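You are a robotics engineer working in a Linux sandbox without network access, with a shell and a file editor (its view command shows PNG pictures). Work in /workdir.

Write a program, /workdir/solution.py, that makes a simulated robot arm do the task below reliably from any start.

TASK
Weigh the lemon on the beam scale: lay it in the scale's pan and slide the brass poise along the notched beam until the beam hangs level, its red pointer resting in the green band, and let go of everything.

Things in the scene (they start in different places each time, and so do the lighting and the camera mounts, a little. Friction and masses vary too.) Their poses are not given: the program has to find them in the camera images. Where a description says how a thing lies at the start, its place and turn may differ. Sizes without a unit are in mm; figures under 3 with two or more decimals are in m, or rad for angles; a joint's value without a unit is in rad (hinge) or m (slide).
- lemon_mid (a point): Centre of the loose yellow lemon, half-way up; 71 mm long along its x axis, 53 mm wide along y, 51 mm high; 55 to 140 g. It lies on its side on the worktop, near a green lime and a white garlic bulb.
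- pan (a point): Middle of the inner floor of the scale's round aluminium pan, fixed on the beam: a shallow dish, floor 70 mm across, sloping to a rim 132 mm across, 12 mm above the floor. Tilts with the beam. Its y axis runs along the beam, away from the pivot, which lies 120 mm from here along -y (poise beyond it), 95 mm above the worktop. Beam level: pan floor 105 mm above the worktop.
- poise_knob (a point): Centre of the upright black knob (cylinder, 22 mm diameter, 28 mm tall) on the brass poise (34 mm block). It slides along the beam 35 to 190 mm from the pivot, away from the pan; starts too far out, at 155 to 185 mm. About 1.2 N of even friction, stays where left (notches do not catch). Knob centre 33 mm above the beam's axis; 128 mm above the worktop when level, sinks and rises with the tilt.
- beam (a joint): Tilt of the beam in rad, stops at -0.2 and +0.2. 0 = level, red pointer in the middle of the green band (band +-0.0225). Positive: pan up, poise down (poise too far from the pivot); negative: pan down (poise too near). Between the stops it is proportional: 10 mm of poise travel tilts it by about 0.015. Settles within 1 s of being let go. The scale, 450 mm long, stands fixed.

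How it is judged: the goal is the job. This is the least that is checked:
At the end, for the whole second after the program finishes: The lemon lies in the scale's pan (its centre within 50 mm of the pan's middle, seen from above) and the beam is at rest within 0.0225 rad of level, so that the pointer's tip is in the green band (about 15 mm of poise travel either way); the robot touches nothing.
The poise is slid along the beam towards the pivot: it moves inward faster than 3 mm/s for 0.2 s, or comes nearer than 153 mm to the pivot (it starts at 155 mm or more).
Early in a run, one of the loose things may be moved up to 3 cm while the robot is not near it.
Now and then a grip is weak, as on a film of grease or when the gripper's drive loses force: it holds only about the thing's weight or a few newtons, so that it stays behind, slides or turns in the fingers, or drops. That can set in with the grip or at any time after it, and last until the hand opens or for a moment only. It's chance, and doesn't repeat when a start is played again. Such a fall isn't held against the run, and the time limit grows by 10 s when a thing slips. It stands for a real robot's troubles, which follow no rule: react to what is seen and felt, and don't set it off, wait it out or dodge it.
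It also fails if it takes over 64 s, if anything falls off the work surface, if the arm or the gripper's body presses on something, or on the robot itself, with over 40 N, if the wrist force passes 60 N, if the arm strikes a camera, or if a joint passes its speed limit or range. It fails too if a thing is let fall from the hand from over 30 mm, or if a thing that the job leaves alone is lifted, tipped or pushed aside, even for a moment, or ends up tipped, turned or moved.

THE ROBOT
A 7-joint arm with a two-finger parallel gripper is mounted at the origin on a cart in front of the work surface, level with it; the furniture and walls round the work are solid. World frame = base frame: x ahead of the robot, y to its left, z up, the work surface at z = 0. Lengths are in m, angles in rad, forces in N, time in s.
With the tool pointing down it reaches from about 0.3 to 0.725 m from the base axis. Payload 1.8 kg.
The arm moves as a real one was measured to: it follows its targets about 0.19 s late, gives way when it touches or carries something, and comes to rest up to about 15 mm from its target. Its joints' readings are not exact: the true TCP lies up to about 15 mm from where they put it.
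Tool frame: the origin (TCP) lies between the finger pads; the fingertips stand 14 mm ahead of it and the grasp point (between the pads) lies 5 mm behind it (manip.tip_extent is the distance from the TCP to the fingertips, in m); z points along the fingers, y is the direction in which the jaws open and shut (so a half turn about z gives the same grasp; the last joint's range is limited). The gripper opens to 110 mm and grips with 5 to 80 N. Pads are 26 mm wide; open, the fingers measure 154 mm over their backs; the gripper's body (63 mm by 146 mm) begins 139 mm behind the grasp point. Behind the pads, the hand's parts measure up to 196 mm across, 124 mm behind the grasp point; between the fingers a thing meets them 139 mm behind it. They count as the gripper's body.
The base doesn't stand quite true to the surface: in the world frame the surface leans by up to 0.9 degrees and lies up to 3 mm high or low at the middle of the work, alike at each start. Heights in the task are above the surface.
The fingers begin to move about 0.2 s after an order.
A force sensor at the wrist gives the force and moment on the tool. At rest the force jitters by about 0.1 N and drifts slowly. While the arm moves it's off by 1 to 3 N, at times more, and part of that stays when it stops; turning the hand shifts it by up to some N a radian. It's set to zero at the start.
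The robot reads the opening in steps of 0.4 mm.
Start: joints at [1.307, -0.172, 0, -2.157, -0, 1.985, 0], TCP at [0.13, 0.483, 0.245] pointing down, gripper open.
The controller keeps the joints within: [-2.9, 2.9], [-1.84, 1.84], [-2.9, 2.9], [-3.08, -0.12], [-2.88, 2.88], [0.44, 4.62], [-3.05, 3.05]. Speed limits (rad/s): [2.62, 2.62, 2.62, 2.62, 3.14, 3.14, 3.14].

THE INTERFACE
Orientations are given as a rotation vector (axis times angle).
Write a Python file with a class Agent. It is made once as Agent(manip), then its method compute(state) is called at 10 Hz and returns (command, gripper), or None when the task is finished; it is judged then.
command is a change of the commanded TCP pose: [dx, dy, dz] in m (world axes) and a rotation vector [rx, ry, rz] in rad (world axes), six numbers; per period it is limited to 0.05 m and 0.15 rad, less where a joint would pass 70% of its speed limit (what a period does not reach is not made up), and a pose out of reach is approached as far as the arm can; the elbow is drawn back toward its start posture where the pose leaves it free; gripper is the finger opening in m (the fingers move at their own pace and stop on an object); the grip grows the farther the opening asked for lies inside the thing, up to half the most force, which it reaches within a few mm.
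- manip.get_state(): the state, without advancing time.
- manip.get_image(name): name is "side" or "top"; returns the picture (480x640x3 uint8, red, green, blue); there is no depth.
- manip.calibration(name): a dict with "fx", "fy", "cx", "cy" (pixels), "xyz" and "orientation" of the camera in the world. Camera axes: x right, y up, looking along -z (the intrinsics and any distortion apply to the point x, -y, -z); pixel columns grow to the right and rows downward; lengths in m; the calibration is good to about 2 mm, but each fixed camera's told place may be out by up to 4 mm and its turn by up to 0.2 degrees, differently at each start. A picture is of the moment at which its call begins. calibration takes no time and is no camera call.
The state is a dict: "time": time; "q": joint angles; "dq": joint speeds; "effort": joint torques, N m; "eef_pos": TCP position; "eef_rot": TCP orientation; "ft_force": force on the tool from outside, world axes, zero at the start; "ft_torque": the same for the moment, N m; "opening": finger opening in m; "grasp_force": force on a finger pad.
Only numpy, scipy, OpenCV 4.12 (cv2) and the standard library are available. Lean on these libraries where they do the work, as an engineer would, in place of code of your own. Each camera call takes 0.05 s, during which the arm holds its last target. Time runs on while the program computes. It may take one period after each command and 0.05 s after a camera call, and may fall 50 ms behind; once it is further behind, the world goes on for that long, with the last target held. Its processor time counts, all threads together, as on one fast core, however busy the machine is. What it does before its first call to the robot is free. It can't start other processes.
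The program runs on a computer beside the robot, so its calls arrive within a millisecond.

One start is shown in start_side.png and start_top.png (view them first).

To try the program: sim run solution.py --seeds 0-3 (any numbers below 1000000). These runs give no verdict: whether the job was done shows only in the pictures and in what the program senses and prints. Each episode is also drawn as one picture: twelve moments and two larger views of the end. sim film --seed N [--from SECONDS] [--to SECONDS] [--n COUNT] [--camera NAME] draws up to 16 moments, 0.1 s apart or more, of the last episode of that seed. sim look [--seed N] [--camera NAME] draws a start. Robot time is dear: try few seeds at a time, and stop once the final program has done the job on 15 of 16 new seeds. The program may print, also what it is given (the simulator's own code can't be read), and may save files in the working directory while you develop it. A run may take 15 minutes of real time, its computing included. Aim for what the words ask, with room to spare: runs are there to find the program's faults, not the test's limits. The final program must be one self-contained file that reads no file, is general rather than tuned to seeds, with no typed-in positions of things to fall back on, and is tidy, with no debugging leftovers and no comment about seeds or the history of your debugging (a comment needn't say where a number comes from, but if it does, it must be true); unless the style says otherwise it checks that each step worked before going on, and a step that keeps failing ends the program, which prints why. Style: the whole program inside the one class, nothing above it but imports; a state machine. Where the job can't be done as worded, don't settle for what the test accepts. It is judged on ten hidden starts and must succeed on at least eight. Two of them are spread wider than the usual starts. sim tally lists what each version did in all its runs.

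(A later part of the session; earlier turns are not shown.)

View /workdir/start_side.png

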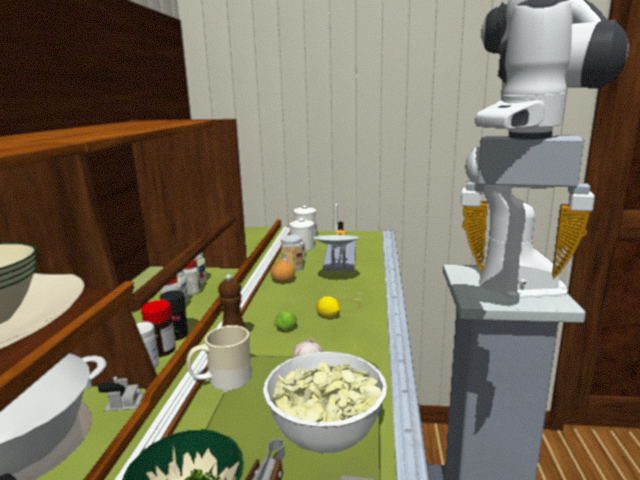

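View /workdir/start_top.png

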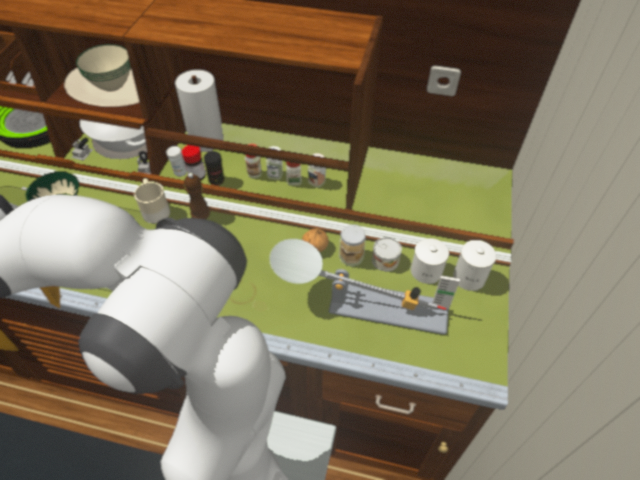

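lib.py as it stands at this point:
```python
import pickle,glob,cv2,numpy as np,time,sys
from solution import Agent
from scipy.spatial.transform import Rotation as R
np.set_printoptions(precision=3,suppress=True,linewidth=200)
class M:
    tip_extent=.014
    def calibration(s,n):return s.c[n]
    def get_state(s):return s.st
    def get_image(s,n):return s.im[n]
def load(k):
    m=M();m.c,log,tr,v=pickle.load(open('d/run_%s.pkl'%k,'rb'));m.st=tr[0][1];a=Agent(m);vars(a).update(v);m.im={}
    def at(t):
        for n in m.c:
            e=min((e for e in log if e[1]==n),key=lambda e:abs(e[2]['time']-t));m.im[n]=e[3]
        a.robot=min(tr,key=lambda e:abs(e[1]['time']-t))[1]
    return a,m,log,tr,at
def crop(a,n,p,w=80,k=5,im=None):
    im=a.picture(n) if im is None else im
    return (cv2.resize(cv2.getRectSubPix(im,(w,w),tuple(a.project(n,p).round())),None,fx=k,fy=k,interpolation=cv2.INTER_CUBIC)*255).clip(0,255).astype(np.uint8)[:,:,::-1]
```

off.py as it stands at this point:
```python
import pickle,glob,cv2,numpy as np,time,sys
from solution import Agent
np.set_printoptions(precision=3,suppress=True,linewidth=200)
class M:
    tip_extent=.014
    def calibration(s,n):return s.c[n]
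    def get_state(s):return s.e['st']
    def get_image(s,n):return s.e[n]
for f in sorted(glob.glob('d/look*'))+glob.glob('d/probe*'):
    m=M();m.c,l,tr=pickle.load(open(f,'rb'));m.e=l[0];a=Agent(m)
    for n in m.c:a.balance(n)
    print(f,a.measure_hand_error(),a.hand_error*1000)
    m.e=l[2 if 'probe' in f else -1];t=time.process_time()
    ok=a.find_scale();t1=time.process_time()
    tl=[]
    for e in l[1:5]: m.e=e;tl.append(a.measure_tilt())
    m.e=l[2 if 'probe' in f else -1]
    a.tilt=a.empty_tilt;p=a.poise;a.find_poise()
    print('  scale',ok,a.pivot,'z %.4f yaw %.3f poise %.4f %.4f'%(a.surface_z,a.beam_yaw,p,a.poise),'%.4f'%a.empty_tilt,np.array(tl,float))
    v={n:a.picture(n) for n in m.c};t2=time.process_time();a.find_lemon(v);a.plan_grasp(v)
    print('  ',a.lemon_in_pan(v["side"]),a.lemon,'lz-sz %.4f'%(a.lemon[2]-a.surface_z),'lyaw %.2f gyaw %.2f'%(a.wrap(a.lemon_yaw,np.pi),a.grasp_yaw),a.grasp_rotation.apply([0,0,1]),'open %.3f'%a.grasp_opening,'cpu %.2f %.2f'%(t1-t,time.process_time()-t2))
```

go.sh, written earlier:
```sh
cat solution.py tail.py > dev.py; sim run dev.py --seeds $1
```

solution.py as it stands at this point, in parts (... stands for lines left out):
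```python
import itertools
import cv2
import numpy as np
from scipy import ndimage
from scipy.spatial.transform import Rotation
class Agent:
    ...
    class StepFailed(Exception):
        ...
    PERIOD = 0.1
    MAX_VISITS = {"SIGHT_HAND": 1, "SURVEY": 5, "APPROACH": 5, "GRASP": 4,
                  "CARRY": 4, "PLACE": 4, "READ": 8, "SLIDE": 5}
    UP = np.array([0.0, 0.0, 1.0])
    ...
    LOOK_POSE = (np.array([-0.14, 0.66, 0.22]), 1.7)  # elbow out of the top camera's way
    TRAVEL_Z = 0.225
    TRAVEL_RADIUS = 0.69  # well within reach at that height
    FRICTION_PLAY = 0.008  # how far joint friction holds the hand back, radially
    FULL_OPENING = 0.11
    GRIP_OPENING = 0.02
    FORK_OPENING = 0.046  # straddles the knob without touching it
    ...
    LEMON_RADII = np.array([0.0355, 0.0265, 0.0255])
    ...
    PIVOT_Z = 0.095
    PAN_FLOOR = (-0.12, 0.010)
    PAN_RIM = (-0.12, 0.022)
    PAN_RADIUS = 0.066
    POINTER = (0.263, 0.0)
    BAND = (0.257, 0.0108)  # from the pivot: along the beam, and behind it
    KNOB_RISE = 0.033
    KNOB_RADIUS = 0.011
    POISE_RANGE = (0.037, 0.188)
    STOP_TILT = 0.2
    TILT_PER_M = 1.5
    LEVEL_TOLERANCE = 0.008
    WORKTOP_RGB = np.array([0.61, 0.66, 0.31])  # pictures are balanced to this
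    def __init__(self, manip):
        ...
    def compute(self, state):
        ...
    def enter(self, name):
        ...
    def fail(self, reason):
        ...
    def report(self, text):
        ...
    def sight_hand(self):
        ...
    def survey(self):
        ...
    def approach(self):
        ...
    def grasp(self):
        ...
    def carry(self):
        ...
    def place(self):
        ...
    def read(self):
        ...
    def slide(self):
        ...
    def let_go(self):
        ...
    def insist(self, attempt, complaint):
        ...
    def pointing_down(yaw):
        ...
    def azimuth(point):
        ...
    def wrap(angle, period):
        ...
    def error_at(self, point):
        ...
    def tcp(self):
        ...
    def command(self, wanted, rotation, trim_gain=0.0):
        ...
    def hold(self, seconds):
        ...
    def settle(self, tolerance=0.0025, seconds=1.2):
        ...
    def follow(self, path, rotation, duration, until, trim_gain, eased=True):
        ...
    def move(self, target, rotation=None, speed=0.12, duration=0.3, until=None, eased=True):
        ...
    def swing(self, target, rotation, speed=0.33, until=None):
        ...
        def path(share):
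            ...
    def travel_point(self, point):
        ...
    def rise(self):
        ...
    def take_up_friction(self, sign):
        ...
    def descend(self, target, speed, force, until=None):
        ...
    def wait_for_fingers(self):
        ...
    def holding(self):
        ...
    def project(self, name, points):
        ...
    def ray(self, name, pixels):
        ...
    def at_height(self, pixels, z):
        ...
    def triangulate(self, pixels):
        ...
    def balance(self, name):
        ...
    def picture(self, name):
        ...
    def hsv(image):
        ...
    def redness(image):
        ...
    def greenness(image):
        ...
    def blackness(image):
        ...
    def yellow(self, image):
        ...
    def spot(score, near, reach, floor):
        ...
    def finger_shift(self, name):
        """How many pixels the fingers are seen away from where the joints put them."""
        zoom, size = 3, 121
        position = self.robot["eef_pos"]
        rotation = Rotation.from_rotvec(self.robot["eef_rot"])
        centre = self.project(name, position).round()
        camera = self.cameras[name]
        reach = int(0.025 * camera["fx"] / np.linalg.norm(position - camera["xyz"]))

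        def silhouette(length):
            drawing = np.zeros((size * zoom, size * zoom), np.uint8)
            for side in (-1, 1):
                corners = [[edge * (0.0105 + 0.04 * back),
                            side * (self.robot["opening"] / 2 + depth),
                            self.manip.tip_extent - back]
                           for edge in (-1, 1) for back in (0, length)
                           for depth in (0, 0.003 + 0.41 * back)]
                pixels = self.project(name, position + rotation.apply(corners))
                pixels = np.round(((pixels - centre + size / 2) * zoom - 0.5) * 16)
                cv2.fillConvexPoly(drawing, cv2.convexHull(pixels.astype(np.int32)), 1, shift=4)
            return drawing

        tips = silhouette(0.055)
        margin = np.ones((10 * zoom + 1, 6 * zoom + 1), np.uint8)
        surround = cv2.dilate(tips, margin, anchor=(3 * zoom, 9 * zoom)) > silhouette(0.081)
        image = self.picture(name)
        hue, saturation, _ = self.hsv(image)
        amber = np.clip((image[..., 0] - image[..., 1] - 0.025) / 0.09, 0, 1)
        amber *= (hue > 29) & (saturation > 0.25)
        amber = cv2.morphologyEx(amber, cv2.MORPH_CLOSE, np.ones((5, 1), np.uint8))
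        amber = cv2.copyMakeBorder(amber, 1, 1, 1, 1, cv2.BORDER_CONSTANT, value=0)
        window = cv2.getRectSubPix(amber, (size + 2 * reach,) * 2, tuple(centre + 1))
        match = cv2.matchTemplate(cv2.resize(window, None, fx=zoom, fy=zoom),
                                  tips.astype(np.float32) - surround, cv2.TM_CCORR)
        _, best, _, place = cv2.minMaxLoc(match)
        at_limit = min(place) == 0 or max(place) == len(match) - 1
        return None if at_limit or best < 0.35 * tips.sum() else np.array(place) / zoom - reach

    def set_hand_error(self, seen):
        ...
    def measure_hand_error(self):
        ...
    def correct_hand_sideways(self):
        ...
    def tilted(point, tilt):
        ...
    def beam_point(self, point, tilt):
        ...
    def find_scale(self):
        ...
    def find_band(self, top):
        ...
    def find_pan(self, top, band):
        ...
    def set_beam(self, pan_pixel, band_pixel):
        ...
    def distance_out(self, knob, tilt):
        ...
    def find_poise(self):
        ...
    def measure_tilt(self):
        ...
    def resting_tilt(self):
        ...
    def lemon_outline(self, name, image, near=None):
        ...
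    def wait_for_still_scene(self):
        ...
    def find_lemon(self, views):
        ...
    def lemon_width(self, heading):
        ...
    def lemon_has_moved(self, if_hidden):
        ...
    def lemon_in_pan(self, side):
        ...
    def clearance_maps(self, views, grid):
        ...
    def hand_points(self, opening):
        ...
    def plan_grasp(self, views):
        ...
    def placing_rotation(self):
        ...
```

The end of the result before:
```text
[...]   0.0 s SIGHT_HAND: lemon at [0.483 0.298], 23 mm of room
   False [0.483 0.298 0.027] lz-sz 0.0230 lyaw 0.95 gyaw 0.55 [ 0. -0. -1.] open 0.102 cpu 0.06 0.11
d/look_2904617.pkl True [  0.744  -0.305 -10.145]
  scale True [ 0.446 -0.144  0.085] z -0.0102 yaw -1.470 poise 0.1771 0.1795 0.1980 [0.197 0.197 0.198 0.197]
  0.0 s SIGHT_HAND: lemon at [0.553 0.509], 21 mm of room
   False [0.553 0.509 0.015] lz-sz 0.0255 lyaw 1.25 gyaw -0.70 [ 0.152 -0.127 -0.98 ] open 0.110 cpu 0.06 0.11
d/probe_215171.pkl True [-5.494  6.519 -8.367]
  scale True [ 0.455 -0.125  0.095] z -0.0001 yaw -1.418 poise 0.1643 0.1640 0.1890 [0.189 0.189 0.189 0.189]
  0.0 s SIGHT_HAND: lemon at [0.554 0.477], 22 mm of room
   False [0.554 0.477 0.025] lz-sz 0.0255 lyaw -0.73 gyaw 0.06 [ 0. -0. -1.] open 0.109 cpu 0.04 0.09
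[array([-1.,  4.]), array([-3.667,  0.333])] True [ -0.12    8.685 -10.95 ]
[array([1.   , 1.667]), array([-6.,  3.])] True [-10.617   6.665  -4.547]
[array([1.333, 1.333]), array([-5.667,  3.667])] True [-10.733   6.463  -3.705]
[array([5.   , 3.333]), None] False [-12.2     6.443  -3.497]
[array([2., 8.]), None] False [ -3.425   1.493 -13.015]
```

```bash
cd /workdir; python3 - <<'E'
from lib import *
import solution
src=open('solution.py').read().replace("        at_limit =","        print(name,round(best/tips.sum(),2),np.array(place)/zoom-reach,reach);self.dbg=amber\n        at_limit =")
ns={};exec(src,ns);V=[]
for f in sorted(glob.glob('d/look*')):
    m=M();m.c,l,tr=pickle.load(open(f,'rb'));m.im=l[0];m.st=l[0]['st'];a=ns['Agent'](m);row=[]
    for n in m.c:
        a.balance(n);a.finger_shift(n);row+=[crop(a,n,a.tcp(),120,3),crop(a,n,a.tcp(),120,3,np.dstack([a.dbg]*3))]
    V.append(np.hstack(row))
cv2.imwrite('a.png',np.vstack(V[:3]))
E
```

View /workdir/a.png

```text
side 0.36 [3.    4.333] 14
top 0.19 [1.    5.333] 11
side 0.63 [1. 4.] 13
top 0.26 [3.333 7.   ] 11
side 0.67 [3.667 3.   ] 13
top 0.44 [4.333 7.333] 10
side 0.7 [2.667 5.667] 13
top 0.47 [4.333 6.   ] 10
side 0.85 [0.667 8.333] 13
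top 0.6 [2.333 3.333] 10
side 0.8 [3.667 5.333] 13
top 0.52 [2. 6.] 10
side 0.9 [-0.667  3.667] 13
top 0.49 [2.    8.333] 10
side 0.53 [3.    2.667] 13
top 0.45 [3.333 5.   ] 10
side 0.59 [3.333 1.333] 13
top 0.48 [3.333 5.   ] 10
side 0.65 [0.333 6.333] 13
top 0.63 [2.667 1.667] 10
```

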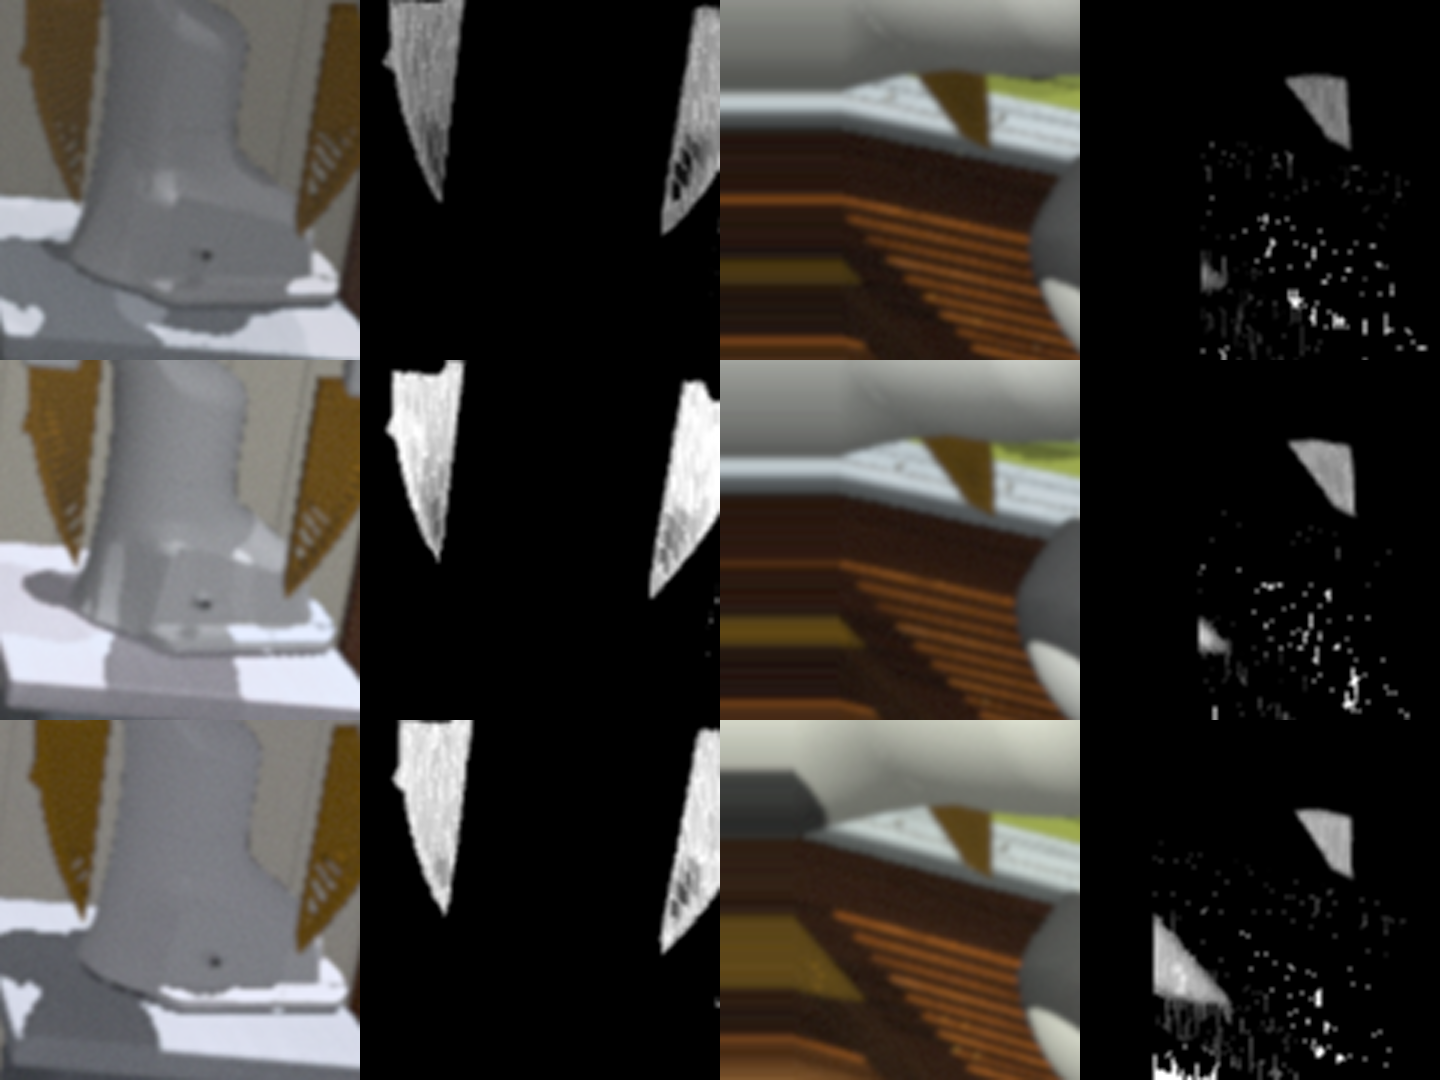

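```bash
cd /workdir; python3 - <<'E'
s=open('solution.py').read()
i=s.index("        amber = np.clip(");j=s.index("        match = cv2.matchT")
s=s[:i]+'''        amber = np.maximum(image[..., 0] - image[..., 1] - 0.02, 0) * ((hue > 29) & (saturation > 0.25))
        amber = cv2.morphologyEx(amber, cv2.MORPH_CLOSE, np.ones((5, 1), np.uint8))
        amber = cv2.copyMakeBorder(amber, 1, 1, 1, 1, cv2.BORDER_CONSTANT, value=0)
        window = cv2.getRectSubPix(amber, (size + 2 * reach,) * 2, tuple(centre + 1))
        strong = window[window > 0.03]
        if len(strong) < 50:
            return None
        window = np.minimum(window / np.median(strong), 1)
'''+s[j:]
s=s.replace("best < 0.35 * tips","best < 0.22 * tips")
open('solution.py','w').write(s)
E
python3 off.py | grep pkl; cat > ana.py <<'E'
from lib import *
import os
fs=sorted(glob.glob('d/run_*'),key=os.path.getmtime)[-int(sys.argv[1]):];V=[]
for f in fs:
  k=f[6:-4];a,m,log,tr,at=load(k);n=np.cross(a.UP,a.along)
  S=[e for e in tr if e[0]=='SLIDE' and abs((e[4]-a.pivot)[2])<.046]
  lat=[(e[4]-a.pivot)@n*1000 for e in S]
  G=[e for e in tr if e[0]=='GRASP' and e[4][2]<.07]
  ge=[np.linalg.norm((e[1]['eef_pos']-e[2])[:2])*1000 for e in G]
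  print(k,'T %.1f'%tr[-1][1]['time'],'slide lat',np.round([min(lat),max(lat)],1) if lat else '', 'grasp xy err %.1f'%max(ge or [0]))
  ts=[e[2]['time'] for e in log if e[0]=='APPROACH' or e[0]=='SURVEY'];tp=[e[2]['time'] for e in log if e[0]=='PLACE'] or ts
  at([e[2]['time'] for e in log if e[0]=='SURVEY'][-1]);row=[crop(a,'top',a.lemon,90,3)]
  at(tp[-1]);row+=[crop(a,'top',a.beam_point(a.PAN_FLOOR,0.1),90,3)]
  at(99);row+=[crop(a,'side',a.beam_point(a.PAN_FLOOR,0),54,5),crop(a,'top',a.beam_point((.1,0),0),135,2),crop(a,'top',a.beam_point(a.POINTER,0),45,6)]
  V.append(np.hstack(row))
cv2.imwrite('a.png',np.vstack(V))
E
sh go.sh 2-6 | grep -v drawn; python3 ana.py 5
```

View /workdir/a.png

```text
d/look_2603318.pkl True [-4.156  5.766 -8.153]
d/look_2603850.pkl True [ -9.233   4.345 -10.546]
d/look_2623597.pkl True [-14.729   6.19   -9.433]
d/look_2743941.pkl True [ -8.047   4.804 -12.023]
d/look_2778796.pkl True [  1.103   1.29  -13.629]
d/look_2781611.pkl True [ -6.582   6.397 -10.285]
d/look_2845818.pkl True [-10.545   4.407  -9.879]
d/look_2868292.pkl True [-8.847  4.515 -7.697]
d/look_2878322.pkl True [-11.05    4.879  -6.15 ]
d/look_2904617.pkl True [  0.16   -0.251 -10.922]
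d/probe_215171.pkl True [-6.395  6.61  -8.701]
seed 2: ran (35.95 s)
  peaks (forces smoothed over 0.04 s; joint_speed as a share of its limit): {'wrist_N': 7.79, 'joint_speed': 0.36}
  printed:
      [0.0] -> SIGHT_HAND err [0. 0. 0.] open 0.1104 gf 0.0 tcp [0.13  0.482 0.245] sz 0.0000
      [0.1] -> SURVEY err [  1.1   1.3 -13.6] open 0.1104 gf 0.0 tcp [0.129 0.484 0.231] sz 0.0000
      5.8 s SURVEY: lemon at [0.5  0.21], 23 mm of room
      [5.8] -> APPROACH err [  1.1   1.3 -13.6] open 0.1100 gf 0.0 tcp [-0.134  0.659  0.217] sz -0.0098
      [9.6] -> GRASP err [ -3.2   2.5 -13.8] open 0.0988 gf 0.0 tcp [0.493 0.204 0.095] sz -0.0098
      [13.1] -> CARRY err [ -3.2   2.5 -13.8] open 0.0476 gf 40.0 tcp [0.5   0.211 0.007] sz -0.0098
      [15.3] -> PLACE err [ -3.2   2.5 -13.8] open 0.0476 gf 40.0 tcp [0.525 0.051 0.219] sz -0.0098
      [18.9] -> READ err [ -3.2   2.5 -13.8] open 0.0824 gf 0.0 tcp [0.52  0.03  0.194] sz -0.0098
     21.9 s READ: tilt +0.1374 rad, poise at 176 mm
      [21.9] -> SLIDE err [ -3.2   2.5 -13.8] open 0.0460 gf 0.0 tcp [ 0.478 -0.258  0.18 ] sz -0.0098
      [28.6] -> READ err [ -0.7   8.8 -12.4] open 0.0460 gf 0.0 tcp [ 0.483 -0.16   0.134] sz -0.0098
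     29.6 s READ: tilt +0.0093 rad, poise at 85 mm
      [29.6] -> SLIDE err [ -0.7   8.8 -12.4] open 0.0460 gf 0.0 tcp [ 0.482 -0.163  0.182] sz -0.0098
      [33.5] -> READ err [ -0.7   8.8 -12.4] open 0.0460 gf 0.0 tcp [ 0.487 -0.162  0.135] sz -0.0098
     34.5 s READ: tilt +0.0063 rad, poise at 83 mm
      [34.5] -> DONE err [ -0.7   8.8 -12.4] open 0.0460 gf 0.0 tcp [ 0.491 -0.165  0.182] sz -0.0098
      id 2778796
seed 3: ran (33.55 s)
  peaks (forces smoothed over 0.04 s; joint_speed as a share of its limit): {'wrist_N': 5.24, 'joint_speed': 0.53}
  printed:
      [0.0] -> SIGHT_HAND err [0. 0. 0.] open 0.1104 gf 0.0 tcp [0.13  0.482 0.245] sz 0.0000
      [0.1] -> SURVEY err [-13.8   6.1  -9.8] open 0.1104 gf 0.0 tcp [0.121 0.471 0.235] sz 0.0000
      5.8 s SURVEY: lemon at [0.527 0.481], 23 mm of room
      [5.8] -> APPROACH err [-13.8   6.1  -9.8] open 0.1100 gf 0.0 tcp [-0.135  0.659  0.217] sz 0.0026
      [9.6] -> GRASP err [ -8.5   2.5 -10. ] open 0.1020 gf 0.0 tcp [0.529 0.478 0.103] sz 0.0026
      [14.3] -> CARRY err [ -8.5   2.5 -10. ] open 0.0468 gf 39.8 tcp [0.531 0.485 0.016] sz 0.0026
      [18.1] -> PLACE err [ -8.5   2.5 -10. ] open 0.0468 gf 39.8 tcp [0.489 0.021 0.222] sz 0.0026
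      [22.1] -> READ err [ -8.5   2.5 -10. ] open 0.0816 gf 0.0 tcp [0.492 0.014 0.195] sz 0.0026
     25.0 s READ: tilt +0.1035 rad, poise at 157 mm
      [25.0] -> SLIDE err [ -8.5   2.5 -10. ] open 0.0460 gf 0.0 tcp [ 0.493 -0.262  0.194] sz 0.0026
      [31.1] -> READ err [-8.2  2.7 -0.3] open 0.0460 gf 0.0 tcp [ 0.491 -0.181  0.149] sz 0.0026
     32.1 s READ: tilt +0.0025 rad, poise at 89 mm
      [32.1] -> DONE err [-8.2  2.7 -0.3] open 0.0460 gf 0.0 tcp [ 0.49  -0.183  0.194] sz 0.0026
      id 2623597
seed 4: ran (31.6 s)
  peaks (forces smoothed over 0.04 s; joint_speed as a share of its limit): {'wrist_N': 6.75, 'joint_speed': 0.53}
  printed:
      [0.0] -> SIGHT_HAND err [0. 0. 0.] open 0.1104 gf 0.0 tcp [0.13  0.482 0.245] sz 0.0000
      [0.1] -> SURVEY err [ -9.2   4.3 -10.5] open 0.1104 gf 0.0 tcp [0.124 0.474 0.234] sz 0.0000
      5.8 s SURVEY: lemon at [0.511 0.29 ], 21 mm of room
      [5.8] -> APPROACH err [ -9.2   4.3 -10.5] open 0.1100 gf 0.0 tcp [-0.135  0.659  0.217] sz -0.0091
      [9.6] -> GRASP err [ -6.3   3.2 -10.6] open 0.1100 gf 0.0 tcp [0.513 0.286 0.095] sz -0.0091
      [13.9] -> CARRY err [ -6.3   3.2 -10.6] open 0.0564 gf 36.9 tcp [0.512 0.291 0.012] sz -0.0091
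      [17.5] -> PLACE err [ -6.3   3.2 -10.6] open 0.0564 gf 36.9 tcp [0.507 0.177 0.22 ] sz -0.0091
      [20.9] -> READ err [ -6.3   3.2 -10.6] open 0.0916 gf 0.0 tcp [0.514 0.177 0.197] sz -0.0091
     22.9 s READ: tilt +0.1090 rad, poise at 173 mm
      [22.9] -> SLIDE err [ -6.3   3.2 -10.6] open 0.0460 gf 0.0 tcp [ 0.472 -0.11   0.183] sz -0.0091
      [29.1] -> READ err [ -6.9   4.5 -10. ] open 0.0460 gf 0.0 tcp [ 0.488 -0.034  0.141] sz -0.0091
     30.1 s READ: tilt +0.0045 rad, poise at 103 mm
      [30.1] -> DONE err [ -6.9   4.5 -10. ] open 0.0460 gf 0.0 tcp [ 0.485 -0.036  0.186] sz -0.0091
      id 2603850
seed 5: ran (34.05 s)
  peaks (forces smoothed over 0.04 s; joint_speed as a share of its limit): {'wrist_N': 8.17, 'joint_speed': 0.43}
  printed:
      [0.0] -> SIGHT_HAND err [0. 0. 0.] open 0.1104 gf 0.0 tcp [0.13  0.482 0.245] sz 0.0000
      [0.1] -> SURVEY err [-8.5  4.5 -8.2] open 0.1104 gf 0.0 tcp [0.124 0.475 0.237] sz 0.0000
      5.8 s SURVEY: lemon at [0.501 0.201], 23 mm of room
      [5.8] -> APPROACH err [-8.5  4.5 -8.2] open 0.1100 gf 0.0 tcp [-0.135  0.659  0.217] sz -0.0021
      [10.3] -> GRASP err [-8.7  4.5 -8.2] open 0.1012 gf 0.0 tcp [0.498 0.195 0.102] sz -0.0021
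      [14.0] -> CARRY err [-8.7  4.5 -8.2] open 0.0484 gf 39.9 tcp [0.502 0.202 0.012] sz -0.0021
      [18.4] -> PLACE err [-8.7  4.5 -8.2] open 0.0484 gf 39.9 tcp [0.422 0.046 0.222] sz -0.0021
      [22.1] -> READ err [-8.7  4.5 -8.2] open 0.0832 gf 0.0 tcp [0.426 0.041 0.193] sz -0.0021
     25.1 s READ: tilt +0.1275 rad, poise at 155 mm
      [25.1] -> SLIDE err [-8.7  4.5 -8.2] open 0.0460 gf 0.0 tcp [ 0.401 -0.232  0.189] sz -0.0021
      [31.6] -> READ err [-6.8  2.9 -2.8] open 0.0460 gf 0.0 tcp [ 0.401 -0.136  0.143] sz -0.0021
     32.6 s READ: tilt +0.0034 rad, poise at 70 mm
      [32.6] -> DONE err [-6.8  2.9 -2.8] open 0.0460 gf 0.0 tcp [ 0.401 -0.138  0.189] sz -0.0021
      id 2868292
seed 6: ran (31.2 s)
  peaks (forces smoothed over 0.04 s; joint_speed as a share of its limit): {'wrist_N': 5.9, 'joint_speed': 0.38}
  printed:
      [0.0] -> SIGHT_HAND err [0. 0. 0.] open 0.1104 gf 0.0 tcp [0.13  0.482 0.245] sz 0.0000
      [0.1] -> SURVEY err [ -6.6   6.4 -10.3] open 0.1104 gf 0.0 tcp [0.122 0.478 0.235] sz 0.0000
      5.8 s SURVEY: lemon at [0.608 0.407], 8 mm of room
      [5.8] -> APPROACH err [ -6.6   6.4 -10.3] open 0.1100 gf 0.0 tcp [-0.135  0.659  0.217] sz -0.0005
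      [9.5] -> GRASP err [ -6.7   6.5 -10.3] open 0.1100 gf 0.0 tcp [0.603 0.4   0.103] sz -0.0005
      [13.1] -> CARRY err [ -6.7   6.5 -10.3] open 0.0640 gf 39.8 tcp [0.609 0.407 0.013] sz -0.0005
      [16.0] -> PLACE err [ -6.7   6.5 -10.3] open 0.0640 gf 39.7 tcp [0.468 0.073 0.221] sz -0.0005
      [19.9] -> READ err [ -6.7   6.5 -10.3] open 0.0992 gf 0.0 tcp [0.463 0.066 0.196] sz -0.0005
     21.9 s READ: tilt +0.1390 rad, poise at 185 mm
      [21.9] -> SLIDE err [ -6.7   6.5 -10.3] open 0.0460 gf 0.0 tcp [ 0.444 -0.238  0.192] sz -0.0005
      [28.7] -> READ err [-6.9  4.6 -4.1] open 0.0460 gf 0.0 tcp [ 0.44  -0.134  0.143] sz -0.0005
     29.8 s READ: tilt +0.0050 rad, poise at 92 mm
      [29.8] -> DONE err [-6.9  4.6 -4.1] open 0.0460 gf 0.0 tcp [ 0.44  -0.136  0.19 ] sz -0.0005
      id 2781611
5 run
2623597 T 32.1 slide lat [-5.8  3.6] grasp xy err 6.0
2603850 T 30.1 slide lat [-7.2  4.3] grasp xy err 4.1
2868292 T 32.6 slide lat [-6.3  4.6] grasp xy err 3.8
2778796 T 34.5 slide lat [-8.1  7.1] grasp xy err 4.6
2781611 T 29.8 slide lat [-7.5  5.4] grasp xy err 4.1
```

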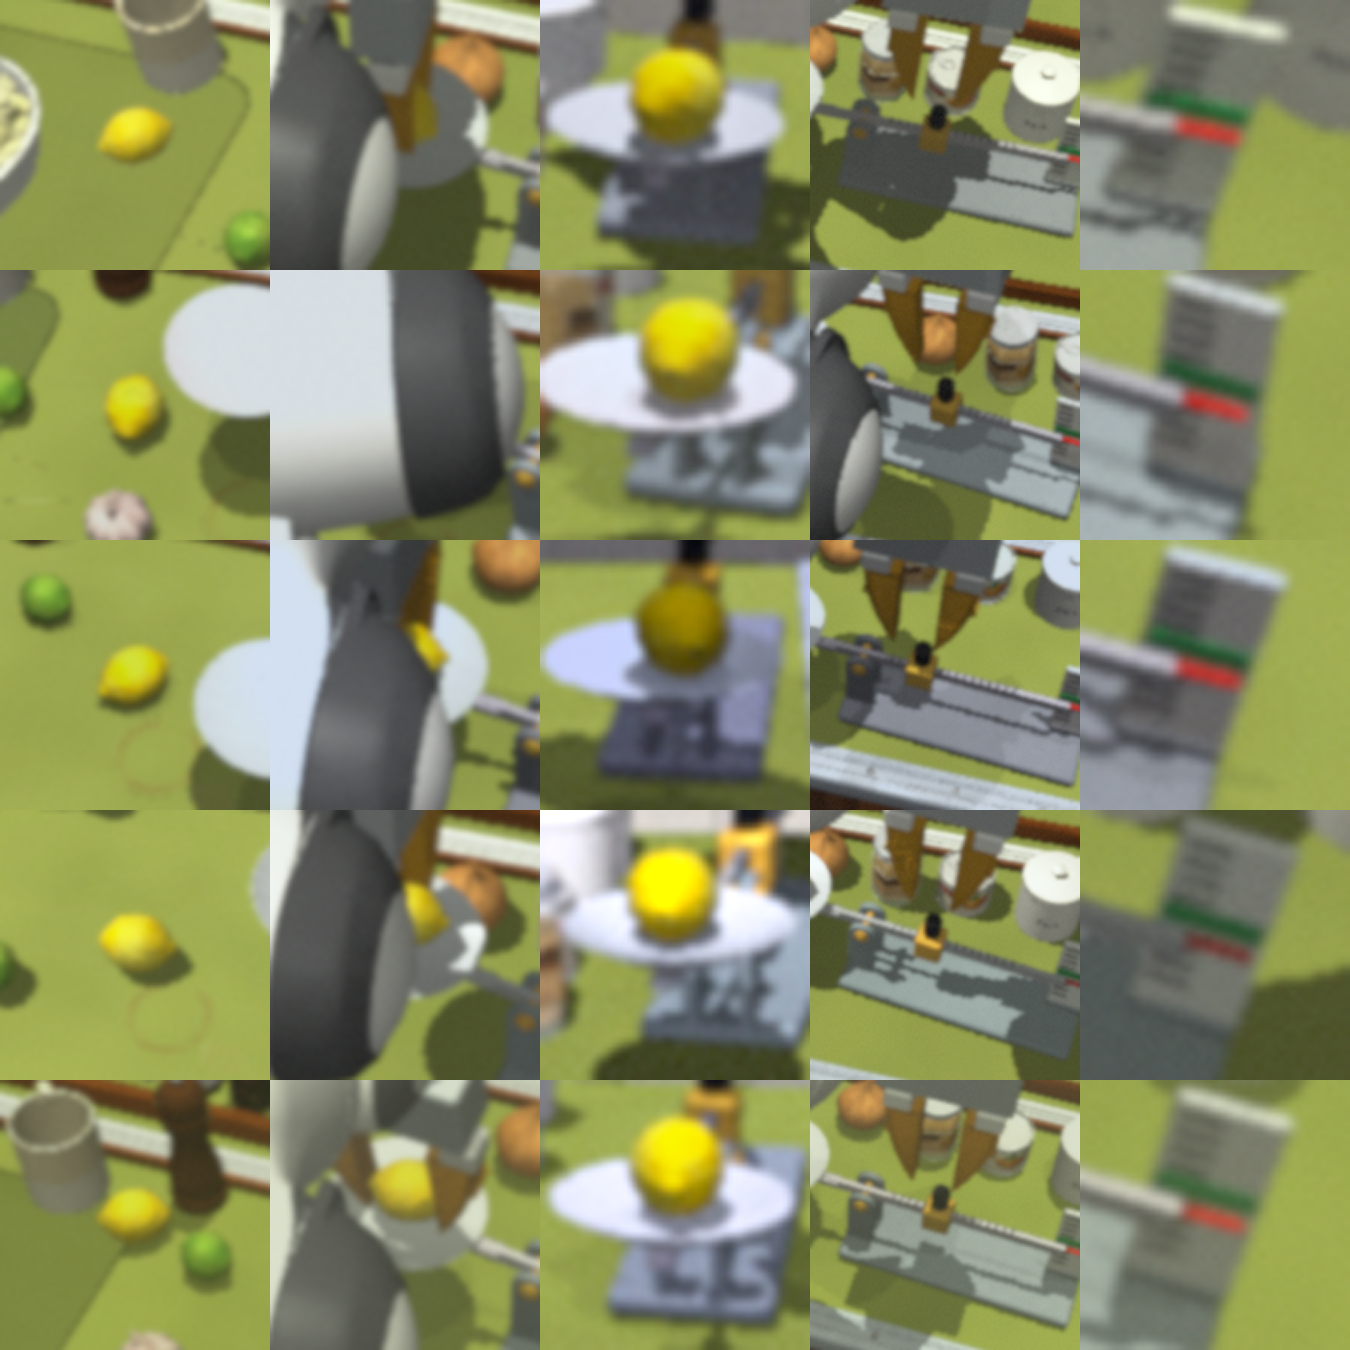

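```bash
cd /workdir; python3 - <<'E'
from lib import *
for k in('2778796','2781611'):
 a,m,log,tr,at=load(k);n=np.cross(a.UP,a.along);B=np.array([a.along,n,a.UP])*1000;print(k)
 for s,st,w,trim,tcp in [e for e in tr if e[0]=='SLIDE'][::2]:
  print('%.1f'%st['time'],'want',(B@(w+a.error_at(w)-a.pivot)).round(),'is',(B@(tcp-a.pivot)).round(1),'trim',(B@trim).round(1),st['ft_force'].round(1))
E
```

```text
2778796
21.9 want [168.   4.  94.] is [168.1   0.4  96.7] trim [3.  7.4 0. ] [-1.5 -0.9  0.2]
22.4 want [174.   2.  65.] is [168.9   1.5  96.4] trim [3.  7.4 0. ] [-1.5 -0.4  0.7]
22.6 want [178.   0.  47.] is [175.2   4.9  83.5] trim [3.  7.4 0. ] [-1.  -0.6  0.9]
22.8 want [178.   0.  47.] is [182.    2.6  54.7] trim [3.  7.4 0. ] [-2.5 -1.2 -0.9]
22.9 want [178.   0.  47.] is [183.7   1.7  43.3] trim [-0.1  6.6  1.3] [-1.5 -0.8 -0.7]
23.1 want [178.   0.  47.] is [182.1   3.   43.3] trim [-2.6  5.1  3.2] [-1.7 -1.1  0.7]
23.4 want [178.   0.  47.] is [179.7   4.2  44. ] trim [-3.7  2.8  5. ] [-1.5 -0.6  0.2]
23.6 want [178.   0.  47.] is [179.    5.2  46.3] trim [-4.1 -0.1  5.6] [-1.4 -1.   0.2]
23.8 want [178.   0.  47.] is [178.8   3.7  47.8] trim [-4.3 -2.7  5.1] [-1.2 -0.6  0.4]
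23.9 want [178.   0.  37.] is [178.1   0.5  47.8] trim [-4.3 -3.1  4.6] [-1.7 -1.   0.4]
24.1 want [178.   0.  28.] is [177.   -2.9  43.9] trim [-3.8 -2.2  4.2] [-1.3 -0.7  0.2]
24.4 want [178.   0.  19.] is [175.8  -5.4  36.9] trim [-2.9 -0.2  2.7] [-2.1 -1.1  0.3]
24.6 want [178.   0.  19.] is [175.7  -5.6  28.6] trim [-2.9 -0.2  2.7] [-1.3 -1.1  0.5]
24.8 want [177.   0.  19.] is [176.1  -5.2  22. ] trim [-4.5 -4.2  0.9] [-1.6 -1.  -0.4]
24.9 want [173.   0.  20.] is [175.   -6.3  19.5] trim [-3.4 -1.7  0.3] [-1.4 -0.5 -0.2]
25.1 want [166.   0.  22.] is [172.3  -5.6  18.9] trim [-2.3  0.7  0.5] [-1.5 -0.6 -0.4]
25.4 want [157.   0.  23.] is [167.8  -3.7  18.9] trim [-1.5  2.4  1. ] [-2.2 -1.3 -0.4]
25.6 want [147.   0.  26.] is [163.6  -2.1  18.9] trim [-1.7  3.5  2.3] [-3.3 -2.5  0.4]
25.8 want [136.   0.  28.] is [157.6   0.9  20.4] trim [-3.5  3.6  4. ] [-2.7 -2.7  0.4]
25.9 want [125.   0.  31.] is [147.7   5.3  24.5] trim [-5.8  2.   5.1] [-3.1 -2.4  0.1]
26.1 want [114.   0.  33.] is [134.4   7.1  28.5] trim [-7.5 -0.7  5.7] [-3.1 -2.2 -0.2]
26.4 want [103.   0.  36.] is [120.5   6.8  32.3] trim [-8.1 -3.4  5.7] [-1.8 -2.1  0.1]
26.6 want [93.  0. 38.] is [108.1   6.4  36.3] trim [-8.2 -5.9  5.2] [-0.9 -2.7 -0.1]
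26.8 want [84.  0. 40.] is [97.4  5.9 39.6] trim [-8.  -8.2  4.3] [-0.2 -2.6  0.5]
26.9 want [78.  0. 42.] is [88.4  3.7 41. ] trim [-7.9 -9.9  3.4] [-0.7 -2.5  0.1]
27.1 want [73.  0. 43.] is [81.2  1.2 41.7] trim [ -7.9 -10.6   3. ] [-0.3 -2.2 -0. ]
27.4 want [72.  0. 43.] is [75.8 -0.4 42.3] trim [ -8.1 -10.5   2.9] [-0.8 -1.9  0.1]
27.6 want [72.  0. 43.] is [72.9 -1.1 42.7] trim [ -8.1 -10.5   2.9] [-0.8 -2.3  0.3]
27.8 want [72.  0. 43.] is [72.2 -1.2 42.8] trim [ -8.1 -10.5   2.9] [-0.5 -2.1  0.4]
27.9 want [79. -1. 43.] is [72.1 -1.2 42.8] trim [ -8.1 -10.5   2.9] [-0.6 -2.   0.4]
28.1 want [82. -1. 43.] is [72.8 -1.9 42.5] trim [ -8.1 -10.5   2.9] [-1.5 -1.   0.2]
28.4 want [76. -3. 72.] is [75.7 -4.9 41. ] trim [ -8.1 -10.5   2.9] [-1.7 -1.2  0.1]
29.6 want [84.  0. 91.] is [77.5 -9.9 96.3] trim [-3.3  9.1  2.9] [-1.9 -0.9  0.1]
29.9 want [85.  0. 70.] is [78.  -7.4 96.3] trim [-3.3  9.1  2.9] [-2.7 -1.3  0.8]
30.1 want [85.  0. 70.] is [80.  -1.1 83.2] trim [-3.3  9.1  2.9] [-2.2 -0.9  0.4]
30.4 want [85.  0. 70.] is [80.6 -0.2 69.2] trim [-0.4  9.3  2.1] [-1.7 -0.9 -0.5]
30.6 want [85.  0. 70.] is [81.9  0.9 68.9] trim [1.9 9.  3.1] [-1.6 -0.5 -0. ]
30.8 want [85.  0. 66.] is [84.4  2.3 70.7] trim [2.7 8.1 3.1] [-1.6 -0.7  0.2]
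30.9 want [85.  0. 56.] is [85.8  2.2 70.6] trim [2.6 7.3 2.9] [-1.9 -1.   0.3]
31.1 want [85.  0. 47.] is [86.2  3.2 65.8] trim [2.3 6.2 1.2] [-1.4 -0.8  0.2]
31.4 want [85.  0. 42.] is [86.3  3.6 55.1] trim [2.1 5.5 0.2] [-1.8 -1.5  0.4]
31.6 want [85.  0. 42.] is [85.9  2.3 44.2] trim [-1.4 -8.4 -0.2] [-2.1 -0.9 -1.1]
31.8 want [79.  0. 42.] is [85.3 -0.1 40.5] trim [-1.5 -8.7  0.2] [-0.7 -1.7 -0. ]
31.9 want [73.  0. 43.] is [83.2 -7.1 37.6] trim [-1.5 -6.3  1.9] [-2.2 -1.  -0.5]
32.1 want [68.  0. 43.] is [78.6 -7.3 39.7] trim [-2.4 -3.2  3.3] [-1.6 -0.8  0.3]
32.4 want [67.  0. 43.] is [72.1 -5.1 41.6] trim [-2.9 -1.9  3.7] [-2.  -0.9  0.7]
32.5 want [67.  0. 43.] is [70.3 -4.7 41.9] trim [-2.9 -1.9  3.7] [-3.  -1.8  0.4]
32.8 want [70. -1. 43.] is [70.3 -4.7 41.9] trim [-2.9 -1.9  3.7] [-2.9 -2.   0.3]
33.0 want [80. -5. 42.] is [70.3 -4.7 41.9] trim [-2.9 -1.9  3.7] [-3.  -1.6  0.4]
33.1 want [78. -5. 52.] is [73.5 -5.3 41.9] trim [-2.9 -1.9  3.7] [-1.9 -1.   0.1]
33.4 want [73. -5. 82.] is [76.4 -5.3 43.4] trim [-2.9 -1.9  3.7] [-1.2 -0.4 -1. ]
2781611
21.9 want [186.  -1.  98.] is [186.8  -6.3 103.2] trim [3.7 7.1 0. ] [ 1.9 -3.1  0.1]
22.4 want [187.  -0.  66.] is [186.9  -4.5 102.7] trim [3.7 7.1 0. ] [ 1.3 -2.9  0.2]
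22.6 want [187.   0.  45.] is [189.7   1.5  86.6] trim [3.7 7.1 0. ] [ 2.5 -3.1  1. ]
22.8 want [187.   0.  45.] is [191.    1.7  54.3] trim [3.7 7.1 0. ] [ 1.9 -2.9 -1.2]
23.0 want [187.   0.  45.] is [191.6   1.4  41.6] trim [1.2 6.4 1.2] [ 1.9 -3.1 -0.4]
23.2 want [187.   0.  45.] is [191.3   2.2  41.7] trim [-1.4  5.3  3.3] [ 1.7 -3.6  0.2]
23.4 want [187.   0.  45.] is [189.7   3.3  42.5] trim [-3.1  3.5  5. ] [ 1.5 -3.4  0.1]
23.6 want [187.   0.  45.] is [188.8   4.7  44.9] trim [-4.1  0.9  5.6] [ 1.9 -3.4  0.6]
23.8 want [187.   0.  45.] is [188.3   4.2  46.5] trim [-4.8 -1.8  4.9] [ 1.8 -3.1  0.4]
24.0 want [187.   0.  40.] is [187.1   1.2  46.3] trim [-4.9 -2.9  4.2] [ 2.1 -3.  -0.3]
24.2 want [187.   0.  31.] is [185.9  -2.1  44.7] trim [-4.5 -2.4  4.1] [ 1.7 -3.4  0.4]
24.4 want [187.   0.  22.] is [184.7  -4.8  39. ] trim [-3.6 -0.7  3.2] [ 2.  -3.3  0.4]
24.6 want [187.   0.  17.] is [184.2  -5.9  31.8] trim [-3.   0.5  2.2] [ 1.8 -2.9  0.5]
24.8 want [187.   0.  17.] is [184.7  -5.1  22.6] trim [-5.8 -4.7  1.1] [ 1.1 -3.5 -0.3]
25.0 want [184.   0.  18.] is [184.5  -5.4  18.9] trim [-4.8 -2.6  0.2] [ 2.2 -3.8 -0. ]
25.2 want [178.   0.  19.] is [182.5  -6.3  16.9] trim [-3.5 -0.1  0.2] [ 1.9 -2.8  0.2]
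25.4 want [170.   0.  21.] is [178.9  -4.4  16.8] trim [-2.4  1.9  0.8] [ 1.8 -3.3  0. ]
25.6 want [161.   0.  23.] is [175.   -2.4  16.9] trim [-2.2  3.1  1.9] [ 0.4 -4.9 -0. ]
25.8 want [150.   0.  26.] is [170.8   0.3  18.4] trim [-3.8  3.4  3.5] [ 0.9 -4.6  0.2]
26.0 want [139.   0.  29.] is [161.6   4.2  21.9] trim [-6.   2.1  4.7] [ 0.6 -5.2  0.4]
26.2 want [128.   0.  31.] is [149.7   5.4  25.8] trim [-8.1  0.   5.4] [ 1.  -4.5  0.4]
26.4 want [116.   0.  34.] is [136.9   5.3  30. ] trim [-9.6 -2.   5.6] [ 1.3 -4.4 -0.6]
26.6 want [106.   0.  37.] is [123.7   5.2  34.2] trim [-10.5  -4.1   5.2] [ 2.2 -4.8  0.6]
26.8 want [97.  0. 39.] is [111.7   5.1  37.6] trim [-10.8  -6.1   4.4] [ 3.1 -4.5  0.8]
27.0 want [89.  0. 41.] is [101.4   4.9  40.2] trim [-11.   -8.1   3.5] [ 3.5 -4.4 -0. ]
27.2 want [83.  0. 42.] is [92.7  3.  41.4] trim [-11.   -9.5   2.8] [ 3.1 -5.   0.3]
27.4 want [80.  0. 43.] is [86.   1.  42.1] trim [-11.2 -10.1   2.5] [ 3.1 -4.4  0.2]
27.6 want [80.  0. 43.] is [81.7 -0.4 42.7] trim [-11.2 -10.1   2.4] [ 3.3 -4.1  0.4]
27.8 want [80.  0. 43.] is [80.1 -1.1 43. ] trim [-11.2 -10.1   2.4] [ 3.  -4.3  0.5]
28.0 want [82. -0. 43.] is [79.9 -1.3 43. ] trim [-11.2 -10.1   2.4] [ 3.1 -4.5  0.4]
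28.2 want [89. -1. 43.] is [79.9 -1.2 43. ] trim [-11.2 -10.1   2.4] [ 3.  -4.3  0.4]
28.4 want [87. -2. 53.] is [81.3 -4.4 42. ] trim [-11.2 -10.1   2.4] [ 2.  -3.2  0.3]
28.6 want [81. -4. 82.] is [82.3 -7.5 42.5] trim [-11.2 -10.1   2.4] [ 2.3 -3.5 -1. ]
```

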